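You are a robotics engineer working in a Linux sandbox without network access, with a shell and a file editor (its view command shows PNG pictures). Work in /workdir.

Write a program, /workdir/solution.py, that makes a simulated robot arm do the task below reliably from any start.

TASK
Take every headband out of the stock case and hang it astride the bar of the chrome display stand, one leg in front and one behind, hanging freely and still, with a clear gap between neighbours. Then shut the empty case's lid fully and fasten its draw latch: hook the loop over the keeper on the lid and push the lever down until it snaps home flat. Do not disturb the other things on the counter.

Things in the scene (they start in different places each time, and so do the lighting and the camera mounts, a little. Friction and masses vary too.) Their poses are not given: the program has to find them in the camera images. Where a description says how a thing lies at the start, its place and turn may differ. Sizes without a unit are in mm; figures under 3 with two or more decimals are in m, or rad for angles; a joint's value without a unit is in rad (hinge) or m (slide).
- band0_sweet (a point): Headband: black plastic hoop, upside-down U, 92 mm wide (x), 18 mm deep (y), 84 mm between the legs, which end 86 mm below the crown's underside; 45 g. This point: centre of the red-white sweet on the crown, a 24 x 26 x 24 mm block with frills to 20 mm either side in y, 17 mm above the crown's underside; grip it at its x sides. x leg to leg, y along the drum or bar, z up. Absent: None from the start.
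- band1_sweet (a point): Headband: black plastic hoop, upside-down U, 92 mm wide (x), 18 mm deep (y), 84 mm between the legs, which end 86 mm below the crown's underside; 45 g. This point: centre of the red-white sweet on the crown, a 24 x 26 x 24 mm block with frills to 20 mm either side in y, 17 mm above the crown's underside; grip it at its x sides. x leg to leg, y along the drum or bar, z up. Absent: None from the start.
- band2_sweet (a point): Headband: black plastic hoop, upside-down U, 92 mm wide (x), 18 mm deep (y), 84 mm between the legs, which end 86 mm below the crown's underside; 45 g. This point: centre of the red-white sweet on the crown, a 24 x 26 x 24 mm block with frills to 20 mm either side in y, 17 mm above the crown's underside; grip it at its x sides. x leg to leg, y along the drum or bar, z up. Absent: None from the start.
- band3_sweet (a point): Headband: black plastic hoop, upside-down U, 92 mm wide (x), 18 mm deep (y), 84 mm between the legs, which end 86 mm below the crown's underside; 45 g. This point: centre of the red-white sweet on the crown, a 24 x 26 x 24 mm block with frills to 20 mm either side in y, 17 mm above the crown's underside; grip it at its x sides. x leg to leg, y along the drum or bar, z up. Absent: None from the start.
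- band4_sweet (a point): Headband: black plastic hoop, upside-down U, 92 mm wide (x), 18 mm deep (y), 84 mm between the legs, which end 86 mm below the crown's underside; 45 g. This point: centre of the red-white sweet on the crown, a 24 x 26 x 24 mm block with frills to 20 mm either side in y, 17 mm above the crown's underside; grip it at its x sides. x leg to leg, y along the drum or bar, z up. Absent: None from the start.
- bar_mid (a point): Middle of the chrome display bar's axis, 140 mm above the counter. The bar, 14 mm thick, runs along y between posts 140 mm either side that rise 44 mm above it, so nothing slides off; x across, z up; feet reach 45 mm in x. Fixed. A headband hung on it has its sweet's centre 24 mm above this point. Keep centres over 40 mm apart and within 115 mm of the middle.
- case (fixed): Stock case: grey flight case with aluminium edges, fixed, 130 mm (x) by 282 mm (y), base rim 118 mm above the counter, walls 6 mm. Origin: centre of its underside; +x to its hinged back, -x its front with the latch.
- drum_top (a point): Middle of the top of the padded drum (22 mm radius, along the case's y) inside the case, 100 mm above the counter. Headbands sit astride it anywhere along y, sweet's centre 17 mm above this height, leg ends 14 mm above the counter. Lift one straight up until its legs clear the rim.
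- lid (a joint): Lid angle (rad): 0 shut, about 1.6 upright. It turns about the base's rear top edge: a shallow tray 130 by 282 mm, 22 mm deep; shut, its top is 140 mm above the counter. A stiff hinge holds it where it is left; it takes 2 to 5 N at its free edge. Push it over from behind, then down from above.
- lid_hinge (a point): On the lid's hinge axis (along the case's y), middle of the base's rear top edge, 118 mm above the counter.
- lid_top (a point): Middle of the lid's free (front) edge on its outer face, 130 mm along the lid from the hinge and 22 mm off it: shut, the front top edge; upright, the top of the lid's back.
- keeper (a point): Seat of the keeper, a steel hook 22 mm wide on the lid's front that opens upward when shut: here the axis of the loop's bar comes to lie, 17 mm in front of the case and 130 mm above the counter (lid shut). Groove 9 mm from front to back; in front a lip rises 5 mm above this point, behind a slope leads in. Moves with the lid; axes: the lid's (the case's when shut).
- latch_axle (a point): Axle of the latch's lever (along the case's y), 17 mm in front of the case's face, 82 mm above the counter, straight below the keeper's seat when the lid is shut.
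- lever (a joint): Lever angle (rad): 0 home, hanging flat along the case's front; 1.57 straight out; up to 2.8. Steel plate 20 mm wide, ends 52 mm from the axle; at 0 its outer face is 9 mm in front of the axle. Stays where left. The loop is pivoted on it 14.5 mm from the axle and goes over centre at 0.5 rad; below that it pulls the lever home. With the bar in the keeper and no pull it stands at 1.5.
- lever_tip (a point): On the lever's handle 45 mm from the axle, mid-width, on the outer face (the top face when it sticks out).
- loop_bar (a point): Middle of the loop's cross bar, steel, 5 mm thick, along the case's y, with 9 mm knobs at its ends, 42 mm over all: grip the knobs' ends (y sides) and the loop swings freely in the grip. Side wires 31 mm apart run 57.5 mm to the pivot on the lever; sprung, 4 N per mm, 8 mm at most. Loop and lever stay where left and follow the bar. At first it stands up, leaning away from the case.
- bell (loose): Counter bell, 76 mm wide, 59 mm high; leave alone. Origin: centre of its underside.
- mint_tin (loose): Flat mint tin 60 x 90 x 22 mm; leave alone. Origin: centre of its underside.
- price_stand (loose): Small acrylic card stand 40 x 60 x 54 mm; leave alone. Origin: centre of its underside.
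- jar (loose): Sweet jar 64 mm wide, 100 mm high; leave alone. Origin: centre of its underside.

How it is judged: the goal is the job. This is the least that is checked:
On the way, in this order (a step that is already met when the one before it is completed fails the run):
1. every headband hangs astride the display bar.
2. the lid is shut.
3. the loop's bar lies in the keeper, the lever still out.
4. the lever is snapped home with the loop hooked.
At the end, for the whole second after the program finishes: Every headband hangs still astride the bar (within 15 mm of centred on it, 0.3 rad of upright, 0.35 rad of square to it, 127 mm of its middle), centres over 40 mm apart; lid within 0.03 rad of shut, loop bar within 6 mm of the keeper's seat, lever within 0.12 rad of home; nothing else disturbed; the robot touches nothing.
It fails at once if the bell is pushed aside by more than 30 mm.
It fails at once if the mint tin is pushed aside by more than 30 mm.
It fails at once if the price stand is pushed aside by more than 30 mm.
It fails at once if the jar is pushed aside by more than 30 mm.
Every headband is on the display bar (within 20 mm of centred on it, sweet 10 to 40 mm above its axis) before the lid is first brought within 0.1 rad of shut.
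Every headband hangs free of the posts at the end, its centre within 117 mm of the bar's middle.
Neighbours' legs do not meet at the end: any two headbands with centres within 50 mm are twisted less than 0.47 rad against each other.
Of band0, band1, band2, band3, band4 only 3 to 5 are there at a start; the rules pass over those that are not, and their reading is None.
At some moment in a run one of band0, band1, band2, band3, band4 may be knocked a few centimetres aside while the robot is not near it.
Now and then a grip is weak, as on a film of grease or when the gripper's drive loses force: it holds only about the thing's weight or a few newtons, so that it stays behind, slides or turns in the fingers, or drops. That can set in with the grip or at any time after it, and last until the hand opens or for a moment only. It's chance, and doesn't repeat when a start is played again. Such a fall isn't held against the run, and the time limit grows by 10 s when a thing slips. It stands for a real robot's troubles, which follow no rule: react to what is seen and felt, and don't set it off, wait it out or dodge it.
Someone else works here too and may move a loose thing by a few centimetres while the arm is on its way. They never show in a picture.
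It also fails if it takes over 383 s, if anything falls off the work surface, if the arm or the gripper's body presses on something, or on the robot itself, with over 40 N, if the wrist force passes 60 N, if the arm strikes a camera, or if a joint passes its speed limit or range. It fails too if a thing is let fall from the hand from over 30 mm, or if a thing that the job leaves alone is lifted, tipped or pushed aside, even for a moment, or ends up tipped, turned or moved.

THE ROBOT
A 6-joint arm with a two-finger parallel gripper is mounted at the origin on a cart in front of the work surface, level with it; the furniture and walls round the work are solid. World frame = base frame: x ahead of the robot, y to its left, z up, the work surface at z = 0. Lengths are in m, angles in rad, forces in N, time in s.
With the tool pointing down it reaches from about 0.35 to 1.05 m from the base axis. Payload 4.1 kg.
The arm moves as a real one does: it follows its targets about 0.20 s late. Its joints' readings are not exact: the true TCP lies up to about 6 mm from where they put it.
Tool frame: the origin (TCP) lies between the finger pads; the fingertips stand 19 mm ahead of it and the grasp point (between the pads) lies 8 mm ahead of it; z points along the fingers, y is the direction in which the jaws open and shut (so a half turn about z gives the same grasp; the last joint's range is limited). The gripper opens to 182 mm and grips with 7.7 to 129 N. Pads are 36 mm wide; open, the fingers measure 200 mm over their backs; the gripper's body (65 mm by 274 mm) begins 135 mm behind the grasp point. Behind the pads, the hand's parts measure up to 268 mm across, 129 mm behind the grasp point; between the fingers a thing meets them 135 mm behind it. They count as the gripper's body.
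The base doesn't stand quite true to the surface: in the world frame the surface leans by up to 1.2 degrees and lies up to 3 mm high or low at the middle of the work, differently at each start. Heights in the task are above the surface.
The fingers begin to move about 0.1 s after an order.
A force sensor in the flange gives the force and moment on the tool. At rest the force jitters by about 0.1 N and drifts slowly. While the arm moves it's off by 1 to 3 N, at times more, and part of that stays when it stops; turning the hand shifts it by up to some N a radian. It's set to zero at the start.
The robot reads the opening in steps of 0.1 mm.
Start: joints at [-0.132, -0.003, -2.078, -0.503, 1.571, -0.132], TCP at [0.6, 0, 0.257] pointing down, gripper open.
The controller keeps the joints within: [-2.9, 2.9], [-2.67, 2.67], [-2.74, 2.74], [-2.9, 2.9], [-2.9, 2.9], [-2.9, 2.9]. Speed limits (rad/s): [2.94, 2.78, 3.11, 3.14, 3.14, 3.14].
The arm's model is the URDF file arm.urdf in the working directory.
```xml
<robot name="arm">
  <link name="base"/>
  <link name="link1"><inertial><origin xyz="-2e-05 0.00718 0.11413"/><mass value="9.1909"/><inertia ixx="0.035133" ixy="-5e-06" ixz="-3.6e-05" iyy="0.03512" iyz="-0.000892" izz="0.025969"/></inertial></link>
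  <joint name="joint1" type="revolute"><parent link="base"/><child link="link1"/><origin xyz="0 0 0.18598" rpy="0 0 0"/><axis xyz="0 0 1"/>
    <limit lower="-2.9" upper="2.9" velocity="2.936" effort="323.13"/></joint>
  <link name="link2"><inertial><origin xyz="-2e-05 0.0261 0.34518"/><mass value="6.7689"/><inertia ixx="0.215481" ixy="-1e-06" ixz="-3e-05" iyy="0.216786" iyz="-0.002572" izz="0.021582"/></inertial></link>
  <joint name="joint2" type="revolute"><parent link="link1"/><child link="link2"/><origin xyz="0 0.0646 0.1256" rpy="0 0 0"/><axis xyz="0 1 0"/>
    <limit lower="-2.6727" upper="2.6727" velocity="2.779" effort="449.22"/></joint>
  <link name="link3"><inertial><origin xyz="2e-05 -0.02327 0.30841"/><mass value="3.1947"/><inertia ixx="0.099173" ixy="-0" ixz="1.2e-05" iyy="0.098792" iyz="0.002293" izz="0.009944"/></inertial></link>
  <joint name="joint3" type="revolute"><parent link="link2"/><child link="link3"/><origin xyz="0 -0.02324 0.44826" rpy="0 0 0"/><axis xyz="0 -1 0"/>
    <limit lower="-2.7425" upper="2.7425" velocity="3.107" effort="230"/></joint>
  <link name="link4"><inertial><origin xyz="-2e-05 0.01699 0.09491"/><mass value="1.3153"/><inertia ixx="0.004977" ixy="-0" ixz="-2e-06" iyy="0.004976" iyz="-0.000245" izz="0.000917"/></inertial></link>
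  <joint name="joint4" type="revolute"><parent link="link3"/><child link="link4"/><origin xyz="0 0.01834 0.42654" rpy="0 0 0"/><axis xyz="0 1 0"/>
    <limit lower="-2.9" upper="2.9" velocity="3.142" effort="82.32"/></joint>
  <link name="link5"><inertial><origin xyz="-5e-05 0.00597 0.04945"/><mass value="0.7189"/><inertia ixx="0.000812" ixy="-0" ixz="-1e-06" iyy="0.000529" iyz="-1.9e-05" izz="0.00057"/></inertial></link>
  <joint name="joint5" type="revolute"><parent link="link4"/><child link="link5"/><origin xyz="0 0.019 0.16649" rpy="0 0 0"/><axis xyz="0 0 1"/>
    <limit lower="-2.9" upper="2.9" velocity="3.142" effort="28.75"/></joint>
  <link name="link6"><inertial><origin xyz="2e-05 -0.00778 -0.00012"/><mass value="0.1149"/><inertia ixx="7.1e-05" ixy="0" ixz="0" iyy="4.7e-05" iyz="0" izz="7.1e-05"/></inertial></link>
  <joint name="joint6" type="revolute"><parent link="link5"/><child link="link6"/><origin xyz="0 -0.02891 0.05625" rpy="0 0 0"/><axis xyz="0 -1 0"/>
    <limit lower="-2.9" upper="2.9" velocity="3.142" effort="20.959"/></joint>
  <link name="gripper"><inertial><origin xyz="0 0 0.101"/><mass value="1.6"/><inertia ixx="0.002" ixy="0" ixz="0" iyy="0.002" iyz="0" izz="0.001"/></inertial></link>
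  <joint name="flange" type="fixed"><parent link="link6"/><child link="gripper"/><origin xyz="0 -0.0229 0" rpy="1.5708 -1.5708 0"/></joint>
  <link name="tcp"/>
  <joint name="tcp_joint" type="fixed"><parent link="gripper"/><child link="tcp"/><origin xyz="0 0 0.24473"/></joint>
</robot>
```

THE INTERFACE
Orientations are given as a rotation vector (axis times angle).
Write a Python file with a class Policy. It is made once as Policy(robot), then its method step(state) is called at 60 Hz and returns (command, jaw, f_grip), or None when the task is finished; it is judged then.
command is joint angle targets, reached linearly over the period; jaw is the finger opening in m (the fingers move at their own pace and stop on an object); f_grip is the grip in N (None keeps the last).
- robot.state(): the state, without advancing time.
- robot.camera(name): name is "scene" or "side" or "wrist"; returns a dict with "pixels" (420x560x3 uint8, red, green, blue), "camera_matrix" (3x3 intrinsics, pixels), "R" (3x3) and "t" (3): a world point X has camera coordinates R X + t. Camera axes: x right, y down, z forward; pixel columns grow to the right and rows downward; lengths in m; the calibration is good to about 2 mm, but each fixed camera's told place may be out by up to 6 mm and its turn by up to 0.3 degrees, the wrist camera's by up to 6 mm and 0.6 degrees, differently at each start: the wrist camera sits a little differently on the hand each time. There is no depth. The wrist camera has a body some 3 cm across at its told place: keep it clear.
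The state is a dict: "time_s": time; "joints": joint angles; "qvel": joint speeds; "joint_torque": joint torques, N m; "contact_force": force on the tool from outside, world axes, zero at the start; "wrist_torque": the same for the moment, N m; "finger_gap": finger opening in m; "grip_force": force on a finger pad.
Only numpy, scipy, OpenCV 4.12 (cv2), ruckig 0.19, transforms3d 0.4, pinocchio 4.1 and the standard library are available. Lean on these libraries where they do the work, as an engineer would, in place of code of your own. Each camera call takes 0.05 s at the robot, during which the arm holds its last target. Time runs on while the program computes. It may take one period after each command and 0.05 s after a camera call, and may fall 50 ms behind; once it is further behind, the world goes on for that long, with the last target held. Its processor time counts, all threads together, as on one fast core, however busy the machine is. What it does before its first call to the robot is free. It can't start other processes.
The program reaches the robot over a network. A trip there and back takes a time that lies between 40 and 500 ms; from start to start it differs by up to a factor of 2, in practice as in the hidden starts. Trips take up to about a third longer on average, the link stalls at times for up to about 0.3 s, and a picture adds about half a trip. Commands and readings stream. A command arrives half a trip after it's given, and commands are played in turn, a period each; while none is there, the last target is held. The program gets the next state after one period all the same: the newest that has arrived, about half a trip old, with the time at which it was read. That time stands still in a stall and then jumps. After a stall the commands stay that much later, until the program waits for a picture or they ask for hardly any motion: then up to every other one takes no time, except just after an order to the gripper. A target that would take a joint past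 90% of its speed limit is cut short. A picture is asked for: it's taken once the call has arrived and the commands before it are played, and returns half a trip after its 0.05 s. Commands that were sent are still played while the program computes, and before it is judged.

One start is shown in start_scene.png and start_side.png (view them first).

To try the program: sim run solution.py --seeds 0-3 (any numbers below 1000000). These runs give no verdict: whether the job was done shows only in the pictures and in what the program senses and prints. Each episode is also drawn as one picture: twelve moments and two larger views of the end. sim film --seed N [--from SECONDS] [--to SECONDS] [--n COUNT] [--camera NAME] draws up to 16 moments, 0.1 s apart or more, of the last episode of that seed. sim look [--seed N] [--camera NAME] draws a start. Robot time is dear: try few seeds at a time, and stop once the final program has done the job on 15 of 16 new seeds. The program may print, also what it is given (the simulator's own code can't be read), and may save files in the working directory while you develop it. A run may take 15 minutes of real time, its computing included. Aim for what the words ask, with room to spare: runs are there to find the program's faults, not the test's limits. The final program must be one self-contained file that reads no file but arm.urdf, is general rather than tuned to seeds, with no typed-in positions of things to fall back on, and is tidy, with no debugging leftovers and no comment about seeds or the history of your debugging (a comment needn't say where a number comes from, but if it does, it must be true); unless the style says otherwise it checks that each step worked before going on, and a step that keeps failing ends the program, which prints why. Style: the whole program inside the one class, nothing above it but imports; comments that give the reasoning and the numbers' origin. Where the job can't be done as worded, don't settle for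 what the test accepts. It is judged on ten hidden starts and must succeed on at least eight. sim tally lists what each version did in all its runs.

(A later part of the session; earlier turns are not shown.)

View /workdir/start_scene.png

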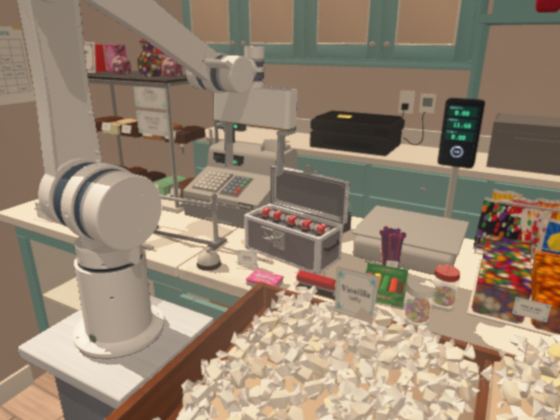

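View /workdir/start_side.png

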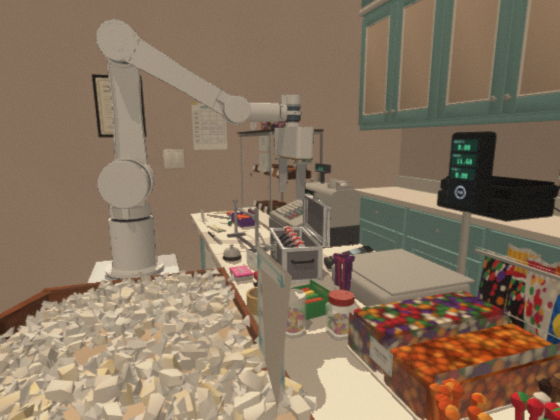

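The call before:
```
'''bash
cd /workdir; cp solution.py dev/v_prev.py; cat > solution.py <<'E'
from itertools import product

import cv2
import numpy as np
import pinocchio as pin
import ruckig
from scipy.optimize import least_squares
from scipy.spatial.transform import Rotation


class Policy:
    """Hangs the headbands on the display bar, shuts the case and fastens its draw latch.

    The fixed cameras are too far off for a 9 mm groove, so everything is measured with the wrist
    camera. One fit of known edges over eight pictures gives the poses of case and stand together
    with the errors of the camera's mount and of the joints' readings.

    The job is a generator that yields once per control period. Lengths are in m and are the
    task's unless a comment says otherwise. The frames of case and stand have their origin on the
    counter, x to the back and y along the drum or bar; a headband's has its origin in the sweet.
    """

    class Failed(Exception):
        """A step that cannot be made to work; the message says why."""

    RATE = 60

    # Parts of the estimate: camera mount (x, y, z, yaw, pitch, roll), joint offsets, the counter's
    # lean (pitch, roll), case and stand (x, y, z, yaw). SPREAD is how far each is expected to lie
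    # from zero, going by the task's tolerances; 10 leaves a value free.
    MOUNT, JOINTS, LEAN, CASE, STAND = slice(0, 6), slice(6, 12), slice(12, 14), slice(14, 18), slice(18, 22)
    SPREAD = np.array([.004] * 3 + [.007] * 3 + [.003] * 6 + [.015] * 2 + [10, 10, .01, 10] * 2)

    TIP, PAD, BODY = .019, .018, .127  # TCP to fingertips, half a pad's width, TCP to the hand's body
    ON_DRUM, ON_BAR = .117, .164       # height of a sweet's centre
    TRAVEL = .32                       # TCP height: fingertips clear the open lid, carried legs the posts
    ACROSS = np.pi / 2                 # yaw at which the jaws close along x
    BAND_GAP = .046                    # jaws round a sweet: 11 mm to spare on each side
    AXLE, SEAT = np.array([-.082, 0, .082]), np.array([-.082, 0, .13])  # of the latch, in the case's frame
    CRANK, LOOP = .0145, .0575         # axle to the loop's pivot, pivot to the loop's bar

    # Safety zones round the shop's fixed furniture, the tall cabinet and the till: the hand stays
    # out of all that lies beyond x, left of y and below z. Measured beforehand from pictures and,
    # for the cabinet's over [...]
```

        arrived = yield from self.move(T, speed, limit, hold=.55)
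        yield from self.settle(.05)
        return arrived

    def take_up(self, T):
        """Goes the first 2.5 mm towards T and waits. A joint that reverses sticks for a moment,
        which at speed would throw the hand several mm off its line."""
        path, length, _ = self.line(self.target, T)
        yield from self.move(path(min(1., .0025 / (length + 1e-9))), .05)
        yield from self.settle()

    def press(self, direction, rest):
        """Creeps up to 8 mm; True once something solid answers. The arm was measured to be some
        25 N/mm stiff and the force is known half a second late, hence the pace."""
        yield from self.settle()
        return not (yield from self.move(self.pose(*direction * .008) @ self.target, .0007, 7, rest))

    def wait(self, seconds):
        """Holds still; returns the mean force."""
        forces = []
        for _ in range(round(seconds * self.RATE)):
            yield
            forces.append(self.state["contact_force"])
        return np.mean(forces, axis=0)

    def settle(self, least=.55):
        yield from self.wait(least)
        for _ in range(round(1.2 * self.RATE)):
            if self.line(self.target, self.reached)[1] < .001 and np.abs(self.state["joints"] - self.q).max() < .0015:
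                break
            yield

    def open_to(self, gap):
        self.jaw = gap
        for _ in range(4 * self.RATE):
            yield
            if abs(self.state["finger_gap"] - gap) < .002:
                return
        raise self.Failed("the fingers do not reach the opening asked for")

    def close(self, force):
        """Closes until the fingers have moved and come to rest; returns their gap."""
        self.jaw, self.grip = 0., force
        gaps = []
        for _ in range(3 * self.RATE):
            yield
            gaps.append(self.state["finger_gap"])
            stopped = gaps[-1] < gaps[0] - .003 and np.ptp(gaps[-20:]) < .0003
            if stopped and (self.state["grip_force"] > force / 3 or gaps[-1] < .002):
                break
        return gaps[-1]

    # ---- The wrist camera

    @staticmethod
    def told_pose(shot):
        return pin.SE3(np.array(shot["R"]), np.array(shot["t"])).homogeneous

    def to_camera(self, view, part, est=None):
        """Transform into the camera from a frame, from CASE or STAND, or from the tool (MOUNT)."""
        est = self.est if est is None else est
        mount = self.told_mount @ self.pose(*est[self.MOUNT])
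        if part is self.MOUNT:
            return np.linalg.inv(mount)
        T = np.linalg.inv(self.fk(view["q"] + est[self.JOINTS]) @ mount)
        return T @ (self.frame(part, est) if isinstance(part, slice) else part)

    def project(self, T, points):
        p = self.apply(T, points) @ self.K.T
        return p[..., :2] / np.maximum(p[..., 2:], 1e-3)

    def ray(self, view, frame, pixel):
        T = np.linalg.inv(self.to_camera(view, frame))
        return T[:3, 3], T[:3, :3] @ np.linalg.solve(self.K, np.r_[pixel, 1])

    def on_plane(self, view, frame, pixel, height):
        eye, d = self.ray(view, frame, pixel)
        return eye + d * (height - eye[2]) / d[2]

    @staticmethod
    def lookup(image, pixels):
        grid = pixels.reshape(len(pixels), -1, 2).astype(np.float32)
        return cv2.remap(image, grid, None, cv2.INTER_LINEAR).reshape(pixels.shape[:-1])

    def look(self, T):
        yield from self.travel(T)
        yield from self.settle()
        return self.picture()

    def picture(self):
        return self.make_view(self.robot.camera("wrist"), self.state["finger_gap"])

    def make_view(self, shot, gap):
        """A picture with the joints it was taken at and the mask of what the hand leaves "free"."""
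        rgb = np.asarray(shot["pixels"])
        grey = cv2.cvtColor(rgb, cv2.COLOR_RGB2GRAY).astype(np.float32)
        q = self.ik(np.linalg.inv(self.told_mount @ self.told_pose(shot)), self.q)
        view = dict(rgb=rgb, grey=grey, gap=gap, q=self.q if q is None else q, red=self.red_mask(rgb),
                    log=cv2.GaussianBlur(np.log(grey + 10), (0, 0), .7),  # edges count alike in sun and shade
                    value=cv2.GaussianBlur(rgb.max(2).astype(np.float32), (0, 0), 1.),
                    free=np.zeros(grey.shape, np.uint8))
        view["free"][2:325 if gap > .17 else 300, 2:-2] = 1  # lower rows show the body or the carriages
        for side in (-1, 1):
            finger = [(x, side * (gap / 2 + y), z) for x in (-.021, .021)
                      for y, z in ((-.001, .021), (.011, .021), (-.001, -.11), (.028, -.11))]
            corners = self.project(self.to_camera(view, self.MOUNT), finger)
            cv2.fillConvexPoly(view["free"], cv2.convexHull(corners.round().astype(np.int32)), 0)
        return view

    # ---- Finding case and stand by their edges
    # An edge is (start, end, radius, sign). A radius makes it one flank of a rod. The sign is -1
    # if its left side is the darker one and 0 if either may be.

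    @staticmethod
    def dark_rectangle(y, z, half_x, half_y):
        c = [(a * half_x, y + b * half_y, z) for a, b in ((-1, -1), (1, -1), (1, 1), (-1, 1))]
        return [(c[i], c[(i + 1) % 4], 0., -1) for i in range(4)]

    def case_edges(self):
        """The opening inside the aluminium rim, measured in pictures. The rim's outer edge is of
        no use: the counter can be just as bright."""
        return self.dark_rectangle(0, .118, .058, .135)

    def stand_edges(self):
        """The two feet (width and mean height measured in pictures) and the bar."""
        return (self.dark_rectangle(-.14, .005, .045, .0173) + self.dark_rectangle(.14, .005, .045, .0173)
                + [((0, -.12, .14), (0, .12, .14), r, 0) for r in (-.007, .007)])

    def pad_edges(self, gap):
        """Tip and far side of each pad: they tie the camera to the true fingers."""
        return [edge for y in (-gap / 2, gap / 2) for edge in (((-.015, y, self.TIP), (.013, y, self.TIP), 0., 0),
                                                               ((-self.PAD, y, .015), (-self.PAD, y, -.025), 0., 0))]

    @staticmethod
    def sample(edges, step):
        """Rows of (point, direction, radius, sign) along the edges."""
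        rows = []
        for a, b, radius, sign in edges:
            d = np.subtract(b, a)
            n = max(1, round(np.linalg.norm(d) / step))
            rows += [np.r_[a + d * (i + .5) / n, d / np.linalg.norm(d), radius, sign] for i in range(n)]
        return np.array(rows)

    def edge_pixels(self, T, samples):
        """The samples' points on the outline, with their pixels, tangents and left normals."""
        side = np.cross(np.linalg.inv(T)[:3, 3] - samples[..., :3], samples[..., 3:6])
        points = samples[..., :3] + side * samples[..., 6:7] / (np.linalg.norm(side, axis=-1, keepdims=True) + 1e-12)
        u = self.project(T, points)
        t = self.project(T, points + 1e-3 * samples[..., 3:6]) - u
        t /= np.linalg.norm(t, axis=-1, keepdims=True) + 1e-12
        return points, u, t, t[..., ::-1] * (1, -1)

    def match_edges(self, view, part, samples, reach):
        """For each sample the nearest clear step in brightness within `reach` pixels, if any."""
        points, u, t, n = self.edge_pixels(self.to_camera(view, part), samples)
        d = np.arange(-reach - 1.5, reach + 1.6, .5)
        grid = u[:, None, None] + d[:, None, None] * n[:, None, None] + np.arange(-2, 3)[:, None] * t[:, None, None]
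        profile = self.lookup(view["grey"], grid).mean(2)
        step = profile[:, 4:] - profile[:, :-4]
        step = np.where(samples[:, 7:] == 0, np.abs(step), step * samples[:, 7:])
        contrast = (step / (profile[:, 4:] + profile[:, :-4] + 20))[:, 1:-1]
        peak = (step[:, 1:-1] >= step[:, :-2]) & (step[:, 1:-1] > step[:, 2:])
        score = peak * np.minimum(contrast, .25) * np.exp(-(d[3:-3] / reach) ** 2)
        i, k = np.arange(len(u)), score.argmax(1)
        a, b, c = step[i, k], step[i, k + 1], step[i, k + 2]
        found = u + n * (d[3:-3][k] + .25 * (a - c) / np.minimum(a - 2 * b + c, -1e-6))[:, None]  # parabola's top
        ok = score[i, k] > .04
        if part is not self.MOUNT:
            ok &= self.lookup(view["free"], u) > 0
        return points[ok], found[ok], n[ok]

    def edge_support(self, views, frame, samples):
        """How well each of many sets of samples lies on edges that run its way, up to 1."""
        total, count = 0., 0.
        for view in views:
            _, u, t, n = self.edge_pixels(self.to_camera(view, frame), samples)
            across, along = (np.abs(self.lookup(view["log"], u + d) - self.lookup(view["log"], u - d)) for d in (n, t))
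            free = self.lookup(view["free"], u)
            total = total + (free * (across - along) / (np.hypot(across, along) + .1)).sum(1)
            count = count + free.sum(1)
        return total / np.maximum(count, samples.shape[1] * len(views) / 2)

    def search(self, views, edges):
        """Rough (x, y, z, yaw) of a shape anywhere on the counter ahead. For each yaw the pictures
        are redrawn from above at each edge's height, where the edges run along rows and columns
        and a box filter sums the votes for every place at once."""
        cell, size, middle = .003, np.array([180, 300]), (.56, 0)
        to_plane = np.array([[cell, 0, -cell * (size[1] - 1) / 2], [0, cell, -cell * (size[0] - 1) / 2], [0, 0, 1]])
        flags = cv2.INTER_LINEAR | cv2.WARP_INVERSE_MAP
        candidates = []
        for yaw in np.arange(-.8, .81, .03):
            total = np.zeros(size, np.float32)
            for view, z in product(views, {edge[0][2] for edge in edges}):
                H = self.K @ self.to_camera(view, self.pose(*middle, z, yaw))[:3, [1, 0, 3]] @ to_plane
                flat, free = (cv2.warpPerspective(view[k], H, size[::-1], flags=flags) for k in ("log", "free"))
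                free = cv2.erode(free, None)
                slope = [np.clip(cv2.Sobel(flat, -1, k, 1 - k, ksize=1), -.5, .5) * free for k in (0, 1)]
                for a, b, radius, sign in (edge for edge in edges if edge[0][2] == z):
                    length = np.linalg.norm(np.subtract(b, a))
                    left = np.array([a[1] - b[1], b[0] - a[0]]) / length
                    k, n = int(abs(left[1]) > .5), int(length / cell) | 1
                    vote = (slope[k] * float(left[k] * sign) if sign else np.abs(slope[k])) - .5 * np.abs(slope[1 - k])
                    vote = cv2.dilate(cv2.blur(vote, (1, n) if k else (n, 1)), None)
                    offset = (np.add(a, b)[:2] / 2 + radius * left) / cell
                    total += np.sqrt(length) * np.roll(vote, -offset.round().astype(int), (0, 1))
            peak = np.unravel_index(total.argmax(), size)
            place = self.apply(self.pose(*middle, 0, yaw), np.r_[(peak - (size - 1) / 2) * cell, 0])
            candidates.append((total[peak], *place, yaw))
        return max(candidates)[1:]

    def fit(self, views, reaches):
        """Refines the whole estimate, matching edges anew within each of `reaches` pixels.
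        Returns for case and stand how many whole outlines' worth of points fit within a pixel."""
        shapes = [(self.CASE, self.sample(self.case_edges(), .012)), (self.STAND, self.sample(self.stand_edges(), .012))]

        def misses(est, which):
            return np.concatenate([((self.project(self.to_camera(view, part, est), points) - found) * normal).sum(1)
                                   for view, part, points, found, normal in which])

        def cost(est, which, scale):
            r = misses(est, which)  # Cauchy loss on these alone: shadows give false matches
            return np.r_[np.sign(r) * scale * np.sqrt(np.log1p((r / scale) ** 2)), est / self.SPREAD]
        for reach in reaches:
            matches = [(view, part, *self.match_edges(view, part, samples, reach)) for view in views
                       for part, samples in shapes + [(self.MOUNT, self.sample(self.pad_edges(view["gap"]), .005))]]
            self.est = least_squares(cost, self.est, x_scale=.003, max_nfev=8, args=(matches, reach / 5)).x
        return [np.sum(np.abs(misses(self.est, [m for m in matches if m[1] is part])) < 1) / len(samples)
                for part, samples in shapes]

    def lid_angle(self, views):
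        """The angle at which the open lid's rim (its trim adds 1 mm) best lies on edges."""
        rim = self.sample([((-.131, -.13, 0), (-.131, .13, 0), 0., 0)]
                          + [((-.125, y, 0), (-.02, y, 0), 0., 0) for y in (-.142, .142)], .01)
        angles = np.arange(1.2, 2.2, .005)
        rims = [np.c_[self.apply(T, rim[:, :3]), rim[:, 3:6] @ T[:3, :3].T, rim[:, 6:]]
                for T in map(self.lid_frame, angles)]
        return angles[self.edge_support(views, np.eye(4), np.array(rims)).argmax()]

    def survey(self):
        """Sweeps the counter from above, then looks closer at what it found. Turning and leaning
        the hand between pictures is what tells the mount's error from the things' poses."""
        views = self.first_views
        for x, y in ((.46, .18), (.5, 0), (.48, -.18)):
            views.append((yield from self.look(self.hand(np.eye(4), (x, y, .42)))))
        self.est[self.CASE] = self.search(views, self.case_edges())
        self.est[self.STAND] = self.search(views, self.stand_edges())
        if min(self.fit(views, (10, 6))) < .6:
            raise self.Failed("the case or the stand was not found on the counter")
        for aim in ((self.case, (0, 0, .118), .43, -self.ACROSS), (self.case, (.02, 0, .118), .42, 0, .4),
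                    (self.case, (0, 0, .118), .43, self.ACROSS), (self.stand, (0, 0, .1), .44, 0, -.15),
                    (self.stand, (0, 0, .1), .46, self.ACROSS, .25)):
            views.append((yield from self.look(self.aimed(*aim))))
        if min(self.fit(views, (8, 6, 4, 3, 2))) < 1.5:
            raise self.Failed("the pictures disagree about the case or the stand")
        self.lid = self.lid_angle(views)
        self.stock = max((self.sweets_along(view, self.case, self.ON_DRUM) for view in views[3:6]), key=len)
        self.count = len(self.stock)
        if not self.count:
            raise self.Failed("no headband was seen in the case")
        print(f"{self.count} headbands in the case, lid open {self.lid:.2f} rad")

    # ---- Seeing headbands

    @staticmethod
    def red_mask(rgb):
        """Pure red, judged by differences, which survive haze and shade. Closing bridges the stripes."""
        r, g, b = cv2.split(cv2.GaussianBlur(rgb, (0, 0), .7).astype(np.float32))
        excess = r - (g + b) / 2
        red = ((excess > .25 * r + 5) & (np.abs(g - b) < .2 * excess + 2)).astype(np.uint8)
        return cv2.morphologyEx(red, cv2.MORPH_CLOSE, cv2.getStructuringElement(cv2.MORPH_ELLIPSE, (7, 7)))

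    def red_blobs(self, view):
        """Centre, size (rad) and hull of each red patch that the picture's border does not cut."""
        blobs = []
        for contour in cv2.findContours(view["red"], cv2.RETR_EXTERNAL, cv2.CHAIN_APPROX_SIMPLE)[0]:
            hull = cv2.convexHull(contour)[:, 0]
            m = cv2.moments(hull)
            if m["m00"] > 25 and hull.min() > 0 and hull[:, 0].max() < view["red"].shape[1] - 1:
                blobs.append((np.array([m["m10"], m["m01"]]) / m["m00"], np.sqrt(m["m00"]) / self.K[0, 0], hull))
        return blobs

    def sweets_along(self, view, frame, height):
        """Centres of the sweets over the frame's y axis, highest y first. Sweets that touch make
        one long patch, which is split by its length."""
        found = []
        for pixel, _, hull in self.red_blobs(view):
            p = self.on_plane(view, frame, pixel, height)
            width, length, _ = np.ptp([self.on_plane(view, frame, u, height) for u in hull], axis=0)
            if abs(p[0]) < .025 and abs(p[1]) < .135 and .015 < width < .04 and length > .014:
                n = 1 + int((length - .014) / .03)
                found += [p + (0, y, 0) for y in (np.linspace(-.5, .5, n) * (length - .026) if n > 1 else [0])]
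        return sorted(found, key=lambda p: -p[1])

    @staticmethod
    def hoop():
        """Points on a headband's hoop: a half circle of 44 mm mean radius, then straight legs."""
        half = [(.044 * np.sin(a), .044 * np.cos(a) - .059) for a in np.linspace(.45, np.pi / 2, 8)]
        half += [(.044, z) for z in np.linspace(-.066, -.099, 5)]
        return np.array([(side * x, y, z) for x, z in half for side in (-1, 1) for y in (-.007, 0, .007)])

    def hoop_support(self, views, part, poses, crown_only=False):
        """How black the pictures are where each pose puts the hoop, up to 1. Black is taken
        from the darkest pixels round the sweet, where the crown always shows."""
        hoop = self.hoop()
        hoop = hoop[hoop[:, 2] > -.05] if crown_only else hoop
        points = hoop @ poses[:, :3, :3].transpose(0, 2, 1) + poses[:, None, :3, 3]
        total, count = np.zeros((2, len(poses)))
        for view in views:
            T = self.to_camera(view, part)
            u = self.project(T, points)
            free = self.lookup(view["free"], u)
            if free.any():
                around = cv2.getRectSubPix(view["value"], (61, 61), tuple(self.project(T, poses[0, :3, 3])))
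                lighter = np.maximum(self.lookup(view["value"], u) - np.percentile(around, 4), 0)
                total += (free * np.exp(-lighter / 25)).sum(1)
                count += free.sum(1)
        return total / np.maximum(count, len(hoop) * len(views) / 3)

    def upright_band(self, view, frame, sweet):
        """Pose and twist of a headband that hangs from `sweet`."""
        twists = np.arange(-.7, .71, .02)
        support = self.hoop_support([view], frame, np.array([self.pose(*sweet, a) for a in twists]), crown_only=True)
        twist = twists[support > support.max() - .03].mean()
        return frame @ self.pose(*sweet, twist), twist

    def triangulate(self, views):
        """Red things of about a sweet's size on which two or more pictures agree."""
        sights = [(k, *self.ray(view, np.eye(4), pixel), size) for k, view in enumerate(views)
                  for pixel, size, _ in self.red_blobs(view)]

        def meet(group):
            across = [np.eye(3) - np.outer(d, d) / (d @ d) for _, _, d, _ in group]
            return np.linalg.lstsq(sum(across), sum(A @ s[1] for A, s in zip(across, group)), rcond=None)[0]

        def agrees(p, eye, d, size):
            depth = (p - eye) @ d / (d @ d)
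            return np.linalg.norm(eye + depth * d - p) < .007 and .008 < size * depth < .03

        groups = []
        for i, a in enumerate(sights):
            for b in (b for b in sights[:i] if b[0] != a[0]):
                p = meet([a, b])
                if -.03 < p[2] < .2 and agrees(p, *a[1:]) and agrees(p, *b[1:]):
                    groups.append({k for k, sight in enumerate(sights) if agrees(p, *sight[1:])})
        points, used = [], set()
        for group in sorted(groups, key=len, reverse=True):
            if not group & used:
                used |= group
                points.append(meet([sights[k] for k in group]))
        return points

    def fallen_band(self, views, sweet):
        """Pose and support of a headband lying anyhow, by random search that narrows step by step.
        The place is refined too, since a frill can hide most of the sweet's red."""
        poses = np.tile(self.pose(*sweet), (4000, 1, 1))
        poses[:, :3, :3] = Rotation.random(len(poses), self.random).as_matrix()
        for spread in (.12, .1, .07, .05, .03, .02, .01, 0):
            support = self.hoop_support(views, np.eye(4), poses) - 2 * np.linalg.norm(poses[:, :3, 3] - sweet, axis=1)
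            poses = np.repeat(poses[np.argsort(-support)[:12]], 50, axis=0)
            change = np.tile(np.eye(4), (len(poses), 1, 1))
            change[:, :3, :3] = Rotation.from_rotvec(self.random.normal(0, spread, (len(poses), 3))).as_matrix()
            change[:, :3, 3] = self.random.normal(0, .04 * spread, (len(poses), 3))
            poses = poses @ change
        return poses[0], support.max()

    def red_from_start(self, point):
        """Whether this is one of the shop's own red things, which the survey already showed."""
        if np.all(np.abs(self.local(self.case, point)[:2]) < (.07, .145)):
            return False
        pixels = [(view, self.project(self.to_camera(view, np.eye(4)), [point])) for view in self.first_views]
        red = [cv2.getRectSubPix(view["red"], (9, 9), tuple(u[0])).any()
               for view, u in pixels if self.lookup(view["free"], u)[0]]
        return 2 * sum(red) >= max(len(red), 1)

    def astride(self, point, frame, height):
        x, y, z = self.local(frame, point)
        return abs(x) < .014 and abs(y) < .135 and abs(z - height) < .008

    def slid(self, before, after, held):
        """How far the sweet has slid towards the fingertips between two pictures."""
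        distances = np.arange(0, .016, .001)
        pixels = self.project(self.to_camera(after, self.MOUNT), held[:3, 3] + np.outer(distances, (0, 0, 1)))

        def stripes(view, pixel):
            r, g, _ = cv2.split(cv2.getRectSubPix(view["rgb"], (21, 31), tuple(pixel), patchType=cv2.CV_32F))
            return (r - g) / (r + g + 10)
        template = stripes(before, pixels[0])
        return distances[np.argmax([cv2.matchTemplate(stripes(after, u), template, cv2.TM_CCOEFF_NORMED) for u in pixels])]

    def swung(self, view, held):
        """The held headband's turn about the jaws' axis, if its legs plainly show one."""
        swings = np.arange(-.9, .91, .03)
        poses = np.array([held @ self.pose(pitch=b, roll=a) for a in swings for b in np.arange(-.08, .09, .02)])
        support = self.hoop_support([view], self.MOUNT, poses).reshape(len(swings), -1).max(1)
        return swings[support.argmax()] if support.max() > max(.55, support[np.abs(swings) < .15].max() + .2) else 0.

    # ---- Planning grips and releases

    @staticmethod
    def block(low, high):
        """Points that fill a box, closer together than a finger is thick."""
        axes = [np.linspace(a, b, int((b - a) / .008) + 2) if b > a else [a] for a, b in zip(low, high)]
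        return np.stack(np.meshgrid(*axes), -1).reshape(-1, 3)

    def obstacles(self, stock=()):
        """Points on the case (walls, drum, latch), the lid with its keeper, the stand and other headbands."""
        band = np.vstack([self.hoop(), self.block((-.012, -.013, -.012), (.012, .013, .012))])
        case = [self.block((x, -.141, .02), (x, .141, .118)) for x in (-.065, -.059, .059, .065)]
        case += [self.block((-.065, y, .02), (.065, y, .118)) for y in (-.141, -.135, .135, .141)]
        case += [self.block((0, -.13, 0), (0, .13, 0)) + (.022 * np.cos(a), 0, .078 + .022 * np.sin(a))
                 for a in np.linspace(0, np.pi, 5)]
        case += [self.block((-.135, -.021, .08), (-.08, .021, .135))] + [band + sweet for sweet in stock]
        lid = [self.block((-.131, -.142, z), (0, .142, z)) for z in (0, .023)]
        lid += [self.block((-.155, -.011, .005), (-.131, .011, .019))]
        stand = [self.block((-.005, -.14, z - .005), (.005, .14, z + .005)) for z in (.003, .14)]
        for y in (-.14, .14):
            stand += [self.block((-.01, y - .01, 0), (.01, y + .01, .184)),
                      self.block((-.045, y - .018, .008), (.045, y + .018, .008))]
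        stand += [band + (0, y, self.ON_BAR) for y in self.hung]
        return np.vstack([self.apply(T, np.vstack(points)) for T, points in
                          ((self.case, case), (self.lid_frame(self.lid), lid), (self.stand, stand))])

    def clearance(self, T, points):
        """Least gap from the counter or `points` to the hand, taken as boxes: the fingers' sweep,
        their carriages (depth estimated from pictures), the body and the camera."""
        p = self.local(T, points)
        p[:, 1] = np.abs(p[:, 1])
        eye, to_case, gaps = self.told_mount[:3, 3], np.linalg.inv(self.case) @ T, []
        for low, high in (((-self.PAD, .012, -self.BODY), (self.PAD, self.BAND_GAP / 2 + .01, self.TIP)),
                          ((-.0325, -.07, -self.BODY), (.0325, self.BAND_GAP / 2 + .047, -.107)),
                          ((-.0325, -.137, -.245), (.0325, .137, -self.BODY)), (eye - .025, eye + .025)):
            corners = list(product((low[0], high[0]), (-high[1], high[1]), (low[2], high[2])))
            gaps += [np.maximum(low - p, p - high).max(1).min(), self.apply(to_case, corners)[:, 2].min() + .002]
        return min(gaps)

    def plan_grip(self, band, points):
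        """The plainest grip on a sweet's x sides that leaves 4 mm all round, or None. The hand may
        lean (to miss the lid), shift along the pad (to miss a neighbour or a wall) and swing about
        the jaws' axis (for a headband that has fallen over)."""
        options, now = [], self.target
        for swing, lean, side in product(np.radians(np.arange(-90, 91, 15)), np.arange(-.45, .46, .03), (1, -1)):
            # The tips go 8 mm past the sweet's centre unless the crown, 14.6 mm below it and
            # 9 mm to either side, is in the way; swung far enough they pass beside the crown.
            past, aside = min(.008, .0146 * np.cos(swing) - .009 * abs(np.sin(swing)) - .001), 0.
            if past < .002:
                past, aside = .007, .006 * np.sign(swing)
            at = (0, 0, self.TIP - past + .012 * abs(lean))
            T = self.hand(band @ self.pose(roll=swing), (0, aside, 0), side * self.ACROSS, lean, at)
            tilt = np.arccos(np.clip(-T[2, 2], -1, 1))
            if tilt < .8:
                options.append((abs(swing) + 2 * abs(lean) + 2 * tilt + .05 * self.line(now, T)[2], T, side, aside))
        for _, T, side, aside in sorted(options, key=lambda option: option[0]):
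            if self.reachable(T):
                for shift in (0, -.004, .004, -.008, .008, -.011, .011, -.014, .014):
                    way = [self.raised(T @ self.pose(x=shift * side), z) for z in (0, .04, .1, .2)]
                    if (shift * aside >= 0 and abs(shift + aside) < .015
                            and all(self.clearance(P, points) > .004 for P in way) and self.reachable(*way)):
                        return way[0]
        return None

    @staticmethod
    def in_hand(band, grip, askew=0.):
        """The headband's pose in the hand once the pads have squared it to within `askew`."""
        held = np.linalg.inv(grip) @ band
        squaring = np.cross(held[:3, 0], (0, np.sign(held[1, 0]), 0))
        angle = np.arcsin(np.linalg.norm(squaring)) + 1e-9
        held[:3, :3] = pin.exp3(squaring / np.sin(angle) * np.clip(angle - askew, 0, angle)) @ held[:3, :3]
        return held

    def slots(self):
        """Places on the bar, far end first so that nothing is carried over a hung headband: up to
        60 mm apart, closing up to 48 mm and away from a safety zone that is in the hand's way."""
        n = self.count - 1
        top = min(.1, .03 * n)
        while top > .048 * n - .103 and self.intrusion(self.hand(self.stand, (0, top, .2), self.ACROSS)) > -.004:
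            top -= .002
        return np.linspace(top, max(-.104, top - min(.2, .06 * n)), self.count)

    def free_slot(self):
        """The next slot or, if a knocked headband crowds it, the first place with enough room."""
        planned = self.slots()[min(len(self.hung), self.count - 1)]
        places = np.r_[np.arange(planned, -.109, -.002), np.arange(.108, -.109, -.002)]
        room = np.abs(places[:, None] - np.r_[self.hung, 1.]).min(1)
        return places[np.minimum(room, .046).argmax()]

    def on_bar(self, y, lean=0., swing=0.):
        """Pose of a headband that touches the bar. One let go leaning rolls back round the bar
        (radii 42 and 7 mm); to end upright it must start 1.2 times its lean round, a little more
        for slip."""
        around = 1.35 * lean
        crown = self.stand @ self.pose(.035 * np.sin(around), y, .14 - .035 * np.cos(around), pitch=-lean)
        return crown @ self.pose(z=.042 + .009 * abs(np.sin(swing)), roll=swing) @ self.pose(z=.017)

    def plan_release(self, held, slot):
        """Hand pose and lean for letting go: as low and as upright as there is room for."""
        points = self.obstacles()
        grips = [self.pose(yaw=yaw) @ np.linalg.inv(held) for yaw in (0, np.pi)]
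        grips.sort(key=lambda grip: self.line(self.target, self.on_bar(slot) @ grip)[2])
        for height, grip, lean, most in product(np.arange(.0015, .021, .003), grips, np.arange(0, .61, .03), (1., .8)):
            # The hand slants along the bar by `most` at most; the headband swings down the rest.
            slant = np.arctan2(grip[1, 2], -grip[2, 2])
            for y in slot + np.array([0, -.002, .002]):
                band = self.on_bar(y, lean, np.clip(slant, -most, most) - slant)
                legs = self.local(self.stand, self.apply(band, self.hoop()))[:, 1]
                T = self.raised(band @ grip, height)
                if (not any(legs.min() - .009 < other < legs.max() + .009 for other in self.hung)
                        and self.reachable(T, self.raised(T, .14)) and self.clearance(T, points) > .001):
                    return T, lean
        raise self.Failed("no room on the bar for the headband in the hand")

    def lifted_off(self, T, lean, height):
        """Above a release, on a line that keeps the bar between leaning legs."""
        return self.pose(*self.stand[:3, 0] * -.5 * lean * height) @ self.raised(T, height)

    # ---- Moving headbands

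    def holding(self):
        return .019 < self.state["finger_gap"] < .031

    def take(self, grip):
        self.jaw = self.BAND_GAP
        yield from self.move(self.raised(grip, .07), .2)
        if not ((yield from self.move(self.raised(grip, .025), .07, 8)) and (yield from self.approach(grip, .025, 6))):
            return False
        yield from self.close(15.)
        return self.holding()

    def release(self):
        """Opens slowly, so that the headband settles between the pads, and backs out."""
        for self.jaw in np.linspace(self.state["finger_gap"], self.BAND_GAP, self.RATE // 2):
            yield
        yield from self.open_to(self.BAND_GAP)
        yield from self.move(self.raised(self.target @ self.pose(z=-.02), .015), .06)

    def lift_out(self, band, grip, gripped):
        """Lifts clear, straightening a leaning hand on the way. A headband that snags or is seen
        sliding out of the fingers is put back for a fresh grip."""
        held = self.in_hand(band, grip)
        loose, square = self.raised(grip, .012), self.raised(band @ np.linalg.inv(held), .045)
        yield from self.take_up(loose)
        if ((yield from self.move(loose, .04, 20)) and (yield from self.move(square, .07, 20))
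                and self.holding() and (yield from self.rise(self.TRAVEL, 15))):
            view = self.picture()
            yield from self.wait(.05)
            if self.holding() and self.slid(gripped, view, held) < .0055:
                return True
        if self.state["finger_gap"] > .003:
            yield from self.move(square, .08, 8)
            yield from self.approach(loose, .03, 8)
        return False

    def hang(self, band, grip, gripped):
        """Carries the held headband to the bar; True if it is then seen hanging there."""
        # Friction can leave the 24 mm sweet a little askew, which shows in the fingers' gap.
        held = self.in_hand(band, grip, (self.state["finger_gap"] - .024) / .02)
        for _ in range(2):
            T, lean = self.plan_release(held, self.free_slot())
            above = self.pose(*self.stand[:3, 1] * -.025) @ self.lifted_off(T, lean, .145)  # the slot is in view
            way = self.local(self.case, np.linspace(self.target[:3, 3], above[:3, 3]))
            if np.any((way[:, 0] > .004) & (np.abs(way[:, 1]) < .17)) or self.line(self.target, above)[2] > 1.:
                yield from self.rise(self.TRAVEL + .08)  # the legs would sweep the open lid
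                yield from self.travel(self.raised(above, .08))
            view = yield from self.look(above)
            if not self.holding():
                return False
            sag = self.slid(gripped, view, held)
            held = held @ self.pose(roll=self.swung(view, held))
            own = self.project(self.to_camera(view, self.MOUNT), held[:3, 3])
            for p in self.sweets_along(view, self.stand, self.ON_BAR):
                if self.hung and np.linalg.norm(p - self.on_plane(view, self.stand, own, self.ON_BAR)) > .025:
                    self.hung[np.abs(np.subtract(self.hung, p[1])).argmin()] = p[1]
            slot = self.free_slot()
            T, lean = self.plan_release(held, slot)
            yield from self.travel(self.lifted_off(T, lean, .135 + sag), .15)
            if (yield from self.move(self.lifted_off(T, lean, .015 + sag), .12, 10)):
                break
            yield from self.move(self.lifted_off(T, lean, .145), .1)
        else:
            raise self.Failed("the headband keeps meeting something on its way down to the bar")
        yield from self.approach(self.lifted_off(T, lean, sag), .02, 4)
        yield from self.release()
        if self.target[2, 2] > -.95:
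            yield from self.rise(self.TRAVEL)
        view = yield from self.look(self.aimed(self.stand, (0, slot, self.ON_BAR), .39, self.ACROSS))
        new = [p[1] for p in self.sweets_along(view, self.stand, self.ON_BAR)
               if np.abs(np.r_[self.hung, slot] - p[1]).argmin() == len(self.hung)]
        self.hung += new[-1:]
        return bool(new)

    def transfer(self, band, grip):
        if self.line(self.target, grip)[2] > .4 or np.linalg.norm((self.target - grip)[:2, 3]) > .09:
            yield from self.travel(self.raised(grip, self.TRAVEL + .02 - grip[2, 3]))
        if (yield from self.take(grip)):
            gripped = self.picture()
            if (yield from self.lift_out(band, grip, gripped)) and (yield from self.hang(band, grip, gripped)):
                return True
        yield from self.open_to(self.BAND_GAP)
        yield from self.rise(self.TRAVEL)
        return False

    def stock_in_case(self):
        self.jaw = .09
        view = yield from self.look(self.aimed(self.case, (-.01, 0, .118), .44, self.ACROSS))
        self.stock = self.sweets_along(view, self.case, self.ON_DRUM)
        return self.stock

    def next_in_case(self):
        """Pose and grip of the next headband on the drum, from a fresh picture; or None."""
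        for _ in range(2):
            if not (self.stock or (yield from self.stock_in_case())):
                break
            self.jaw = .06
            view = yield from self.look(self.hand(self.case, (0, self.stock[0][1] - .06, self.TRAVEL), self.ACROSS))
            self.stock = self.sweets_along(view, self.case, self.ON_DRUM)
            for k, sweet in enumerate(self.stock):
                band, others = self.upright_band(view, self.case, sweet)[0], self.stock[:k] + self.stock[k + 1:]
                grip = self.plan_grip(band, self.obstacles(others))
                if grip is not None:
                    self.stock = others
                    return band, grip
        return None

    def find_fallen(self):
        """Counts the headbands anew. Returns pose and grip of one that is neither on the drum nor
        on the bar, or None if all are."""
        self.jaw = .182
        views = []
        for frame, x, y in ((self.case, 0, -.05), (self.case, -.08, .07), (self.stand, .03, -.18),
                            (self.stand, -.03, -.02), (self.stand, 0, .12)):
            views.append((yield from self.look(self.aimed(np.eye(4), self.apply(frame, (x, y, 0)), .66))))
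        one, other = ([p[1] for p in self.sweets_along(view, self.stand, self.ON_BAR)] for view in views[3:])
        self.hung = [y for y in one if any(abs(y - same) < .008 for same in other)]
        strays = [p for p in self.triangulate(views) if not (
            self.astride(p, self.stand, self.ON_BAR) or self.astride(p, self.case, self.ON_DRUM) or self.red_from_start(p))]
        self.stock = [p for p in self.sweets_along(views[0], self.case, self.ON_DRUM)
                      if all(np.linalg.norm((p - self.local(self.case, stray))[:2]) > .02 for stray in strays)]
        if len(self.hung) + len(self.stock) >= self.count:
            return None
        for stray in sorted(strays, key=lambda p: -self.fallen_band(views, p)[1])[:2]:
            close = []
            for yaw, x, y in ((0, 0, .16), (0, 0, -.16), (self.ACROSS, -.1, -.04), (self.ACROSS, .07, .04)):
                close.append((yield from self.look(self.aimed(np.eye(4), stray + (x, y, 0), .55 - stray[2], yaw))))
            for sweet in self.triangulate(close):
                if np.linalg.norm((sweet - stray)[:2]) < .025 and not self.red_from_start(sweet):
                    band, support = self.fallen_band(close, sweet)
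                    if support > .5:
                        grip = self.plan_grip(band, self.obstacles(self.stock))
                        if grip is None:
                            raise self.Failed("a headband has fallen where the hand cannot grip it")
                        return band, grip
        if not self.stock:
            raise self.Failed("a headband is missing")
        return None

    def hang_all(self):
        mishaps, lost = 0, False
        while mishaps < 5:
            if not lost and len(self.hung) >= self.count:
                if not (yield from self.tidy_bar()):
                    mishaps, lost = mishaps + 1, True
                elif (yield from self.stock_in_case()):
                    self.count += len(self.stock)
                else:
                    return
            found = (yield from self.find_fallen()) if lost else None
            if lost and len(self.hung) >= self.count:
                lost = False
                continue
            found = found or (yield from self.next_in_case())
            lost = not (found and (yield from self.transfer(*found)))
            if lost:
                mishaps += 1
                print("A headband did not reach the bar; looking for it")
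        raise self.Failed("the headbands could not all be hung")

    def tidy_bar(self):
        """Rehangs whatever is crowded, twisted, off centre or near a post, by limits well inside
        the task's. False if a headband is missing. Of the two pictures the slanted one would show
        a sweet at the wrong height as off centre."""
        for _ in range(6):
            yield from self.rise(self.TRAVEL)
            self.jaw = .09
            above, views = self.aimed(self.stand, (0, 0, self.ON_BAR), .42, self.ACROSS), []
            for x in (-.07, 0):
                views.append((yield from self.look(self.pose(*self.stand[:3, 0] * x) @ above)))
            slanted, sweets = (self.sweets_along(view, self.stand, self.ON_BAR) for view in views)
            if min(len(sweets), len(slanted)) < self.count:
                return False
            self.count = len(sweets)
            bands, twists = zip(*(self.upright_band(views[1], self.stand, p) for p in sweets))
            x, y, _ = np.transpose(sweets)
            tight = -np.diff(y) < .045
            wrong = np.r_[tight, False] | np.r_[False, tight] | (np.abs(y) > .111) | (np.abs(x) > .01) | (np.abs(twists) > .17)
            if not wrong.any():
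                self.hung = list(y)
                print(f"Headbands hang at {np.round(y * 1e3)} mm, within {np.abs(x).max() * 1e3:.0f} mm of centred"
                      f" and {np.abs(twists).max():.2f} rad of square")
                return True
            goals = np.clip(self.slots(), np.r_[y[1:] + .043, -1], np.r_[1, y[:-1] - .043]).clip(-.106, .106)
            k = np.argmax(np.abs(goals - y) + wrong * (.003 + np.abs(x) + .1 * np.abs(twists)))
            self.hung = list(np.delete(y, k))
            yield from self.rehang(bands[k], goals[k])
        raise self.Failed("the headbands will not stay spaced on the bar")

    def rehang(self, band, slot):
        print("Moving a headband that hangs out of place")
        grip = self.plan_grip(band, self.obstacles())
        if grip is None:
            raise self.Failed("no room to grip a headband that hangs out of place")
        yield from self.travel(self.raised(grip, .08))
        if (yield from self.take(grip)):
            yield from self.approach(self.raised(grip, .008), .025, 15)
            T, _ = self.plan_release(self.in_hand(band, grip, (self.state["finger_gap"] - .024) / .02), slot)
            if self.holding() and self.line(grip, T)[2] < 1.:
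                yield from self.approach(self.raised(T, .007), .025, 15)
                yield from self.approach(T, .025, 15)
        yield from self.release()

    # ---- The lid

    def shut_lid(self):
        """The shut fingers' edge follows a point of the lid, 110 mm from the hinge, round to the
        stop. The height at which the stop is felt shows whether the lid is down."""
        at = (-self.PAD, 0, self.TIP)
        start = self.lid + .18

        def pusher(angle):
            return self.hand(self.case, self.local(self.case, self.apply(self.lid_frame(angle), (-.11, 0, .022))), at=at)
        self.jaw = 0.
        for _ in range(3):
            yield from self.rise(self.TRAVEL)
            yield from self.travel(self.raised(pusher(start), self.TRAVEL - pusher(start)[2, 3]))
            if not (yield from self.approach(pusher(start), .08, 8)):
                start += .1
                continue
            rest = yield from self.wait(.2)
            swung = yield from self.follow(lambda s: pusher(start + s * (.025 - start)), 2.5 * start, 20, 1.)
            stopped = not swung or (yield from self.press(-self.case[:3, 2], rest))
            proud = self.local(self.case, self.apply(self.touched, at))[2] - .14
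            yield from self.move(self.raised(self.target, .06), .08)
            if stopped and abs(proud) < .003:
                print(f"Lid shut: its stop was felt {proud * 1e3:+.1f} mm from where expected")
                self.est[self.CASE][2] += proud
                self.lid = 0.
                return
        raise self.Failed("the lid does not shut")

    # ---- The latch (all in the case's frame)

    def lever_angle(self, bar):
        """Where the lever stands for a slack loop with its bar at `bar`; over centre is 0.5 rad."""
        d = bar - self.AXLE
        reach = np.linalg.norm(d, axis=-1)
        opening = np.arccos(np.clip((reach ** 2 + self.CRANK ** 2 - self.LOOP ** 2) / (2 * reach * self.CRANK), -1, 1))
        return .5 + np.pi - np.arctan2(-d[..., 0], d[..., 2]) - opening

    def on_lever(self, angle, along, out=0.):
        return self.AXLE + np.stack([-along * np.sin(angle) - out * np.cos(angle), 0 * angle,
                                     out * np.sin(angle) - along * np.cos(angle)], -1)

    def loop_samples(self, bars, levers):
        """Edge samples of the loop for each place of its bar: bar, knobs, side wires and the
        upper halves of the knobs' rims, which keep the keeper's edges from passing for the bar."""
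        wire = self.on_lever(levers - .5, self.CRANK) - bars
        ones = np.ones((len(bars), 1))
        along, across = wire / np.linalg.norm(wire, axis=1, keepdims=True), ones * (0, 1, 0)
        rods = [(bars + (0, y, 0), across, .0025) for y in (-.012, -.004, .004, .012)]
        rods += [(bars + (0, y, 0), across, .0045) for y in (-.019, -.017, .017, .019)]
        rods += [(bars + (0, y, 0) + s * wire, along, .002) for y in (-.0155, .0155) for s in (.15, .35, .55, .75)]
        rows = [np.c_[p, d, ones * (side * radius, 0)] for p, d, radius in rods for side in (-1, 1)]
        rows += [np.c_[bars + (.0045 * np.sin(a), y, .0045 * np.cos(a)), ones * (np.cos(a), 0, -np.sin(a), 0, 0)]
                 for y in (-.021, -.016, .016, .021) for a in np.linspace(-1.5, 1.5, 7)]
        return np.stack(rows, 1)

    def locate_loop(self, views, lever_home):
        """Tries every place the linkage lets the bar be, by 1 mm and then by 0.25 mm."""
        bars = np.mgrid[-.16:-.07:.001, 0:1, .04:.156:.001].reshape(3, -1).T
        bars = bars[np.abs(np.linalg.norm(bars - self.AXLE, axis=1) - self.LOOP) < self.CRANK + .001]
        for _ in range(2):
            levers = np.zeros(len(bars)) if lever_home else self.lever_angle(bars)
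            best = bars[self.edge_support(views, self.case, self.loop_samples(bars, levers)).argmax()]
            bars = best + np.mgrid[-4:5, 0:1, -4:5].reshape(3, -1).T * .00025
        return best

    def find_loop(self, lever_home=False):
        """The loop's bar, from four sides: grey steel can vanish against any one background."""
        yield from self.rise(.21)
        self.jaw = .07
        views = []
        for roll, lean in ((.45, -.1), (0, -.6), (-.45, -.1), (0, 0)):
            frame = self.case @ self.pose(-.105, 0, .125, roll=roll)
            views.append((yield from self.look(self.aimed(frame, (0, 0, 0), .32, 0, lean))))
        return self.locate_loop(views, lever_home)

    def seated(self, bar):
        """In the groove: behind the lip and below its top."""
        return abs(bar[0] - self.SEAT[0]) < .005 and -.0035 < bar[2] - self.SEAT[2] < .005

    def hook_loop(self, bar):
        """Takes the loop by its knobs, swings it over the lip and lowers it into the groove. The
        bar's places are given by bearing (from straight up) and reach from the axle."""
        at = (.008, 0, .01)  # knobs near the pads' edge, which thus stays 7 mm off the case
        over = .061          # 13 mm above the seat; lip and bar need 7.5
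        side = 0.

        def holder(bearing, reach):
            return self.hand(self.case, self.AXLE + (-reach * np.sin(bearing), side, reach * np.cos(bearing)), at=at)
        d = bar - self.AXLE
        bearing, reach = np.arctan2(-d[0], d[2]), np.linalg.norm(d)
        # Coming in along the swing makes the joints reverse now, not once the loop ties the hand.
        run_up = holder(bearing + .12, reach)
        self.jaw = .06
        yield from self.move(self.raised(run_up, .045), .12)
        yield from self.take_up(run_up)
        if (yield from self.move(run_up, .03, 6)) and (yield from self.approach(holder(bearing, reach), .012, 6)):
            rest = yield from self.wait(.2)
            if abs((yield from self.close(12.)) - .042) < .004:
                # The loop cannot move sideways: give way to it, 1 mm for 15 N.
                side = np.clip(((yield from self.wait(.3)) - rest) @ self.case[:3, 1] / 15e3, -.002, .002)
                if bearing > .4:    # well in front of the keeper
                    way = [(.35, over)]
                elif reach > .047:  # on top of it
                    way = [(bearing, over)]
                else:               # under it
                    way = [(.35, reach), (.35, over)]
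                way = np.array([(bearing, reach)] + way + [(.015, over)])
                for a, b in zip(way, way[1:]):
                    duration = np.linalg.norm((b - a) * (over, 2)) / .02
                    if not (yield from self.follow(lambda s: holder(*a + s * (b - a)), duration, 20, .4, rest)):
                        break
                else:
                    seat = holder(.02, .049)  # 1 mm to the front, as the hand strays back when it turns down
                    yield from self.settle()
                    for _ in range(2):
                        yield from self.take_up(seat)
                    yield from self.approach(seat, .005, 12)
            yield from self.open_to(.06)
        away = self.raised(self.pose(*self.case[:3, 0] * -.005) @ self.target, .03)
        yield from self.take_up(away)
        yield from self.move(away, .06)

    def push_lever(self):
        """The shut fingers' back follows the lever round, 35 mm from the axle so as to stay near
        the case and above the things on the counter. True if it is then felt lying flat."""
        at = (0, .009, self.TIP)
        start = np.pi / 2

        def pusher(angle):
            lean = np.interp(angle, (.2, 1.), (.08, 0))  # keeps the fingers off the keeper at the end
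            return self.hand(self.case, self.on_lever(angle, .035, .009), self.ACROSS, lean, at)
        self.jaw = 0.
        yield from self.travel(self.raised(pusher(start), .1))
        clear = yield from self.approach(self.raised(pusher(start), .025), .08, 10)
        rest = yield from self.wait(.2)
        stopped = (clear and (yield from self.move(pusher(start), .025, 20, rest))
                   and (yield from self.follow(lambda s: pusher(start + s * (.06 - start)), 4., 25, .5, rest))
                   and (yield from self.press(self.case[:3, 0], rest)))
        proud = self.on_lever(0., .035, .009)[0] - self.local(self.case, self.apply(self.touched, at))[0]
        yield from self.move(self.raised(self.pose(*self.case[:3, 0] * -.015) @ self.target, .02), .03)
        yield from self.rise(.21)
        return stopped and proud < .003

    def fasten_latch(self):
        bar = yield from self.find_loop()
        for _ in range(4):
            if not self.seated(bar):
                yield from self.hook_loop(bar)
                bar = yield from self.find_loop()
            if self.seated(bar):
                home = yield from self.push_lever()
                bar = yield from self.find_loop(home)
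                if home and self.seated(bar):
                    print(f"Lever home, loop's bar {np.linalg.norm(bar - self.SEAT) * 1e3:.1f} mm from the keeper's seat")
                    return
            print("The latch is not fast yet")
        raise self.Failed("the latch could not be fastened")
E
cat > dev/t.py <<'E'
from lib import *
import glob
for f in sorted(glob.glob('data/r_*')):
    s,W,L=load(f);o=[]
    for w in W:
        if w['who'] in ('next_in_case','tidy_bar'):
            fr,h=(s.case,.117) if w['who'][0]=='n' else (s.stand,.164)
            o.append(w['who'][0]+str(len(s.sweets_along(w,fr,h))))
    print(f,round(s.lid_angle(W[:8]),3),[len(s.sweets_along(w,s.case,.117)) for w in W[3:6]],*o)
s,W,L=load('data/r_540171.pkl');V=[w for w in W if 77<w['t']<100]
print(s.slid(V[1],V[2],s.pose(-.008,0,.0135)))
s,W,L=load('data/r_538198.pkl');s.first_views=W[:8];V=[w for w in W if w['who']=='find_fallen'][:5]
t=time.process_time()
for p in s.triangulate(V): print(p*1e3,s.red_from_start(p),s.fallen_band(V,p)[1],time.process_time()-t)
E
OPENBLAS_NUM_THREADS=1 python3 dev/t.py; awk 'length>125' solution.py | wc -l
```

```text
data/r_535176.pkl 1.61 [4, 4, 4] n3
data/r_538198.pkl 1.61 [3, 3, 3] n3
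data/r_540171.pkl 1.605 [4, 4, 4] n4 n3 n2 n2 n1 t4 t4 t4 t4
data/r_541180.pkl 1.525 [5, 5, 5] n4 n4 n3 n2 n1 t5 t5 t5 t5
data/r_548200.pkl 1.555 [4, 4, 4] n3 n3 n2 n1 t4 t4 t4 t4
data/r_554204.pkl 1.595 [4, 4, 4] n4 n3 n2 n1 t4 t4 t4 t4 t4 t4
data/r_557150.pkl 1.55 [4, 4, 4] n4 n3 n2 n1 t4 t4 t4 t4
data/r_557183.pkl 1.595 [4, 4, 4] n4 n3 n2 n1 t4 t4 t4 t4
data/r_557211.pkl 1.625 [3, 3, 3] n3
data/r_557213.pkl 1.62 [5, 5, 5]
data/r_557226.pkl 1.635 [3, 3, 3] n3
data/r_561174.pkl 1.62 [3, 3, 3] n3 n1 n2 n1 n1 n1 t3 t3 t3 t3
0.008
[651.5 100.8 134. ] True 0.7251648371188145 0.18033535
[ 509.9 -300.5  121.7] False 0.8340004686583651 0.32554910599999864
[ 524.4 -250.9  122.1] False 0.8158457787774062 0.46956290199999984
[ 566.7 -446.7  131.3] True 0.5170870241760889 0.6042568030000002
[ 589.2 -458.6  130.4] True 0.4918596210099075 0.7316595229999994
[532.4 -24.1  -0.4] False 0.5345036257119612 0.8850399919999994
1
```

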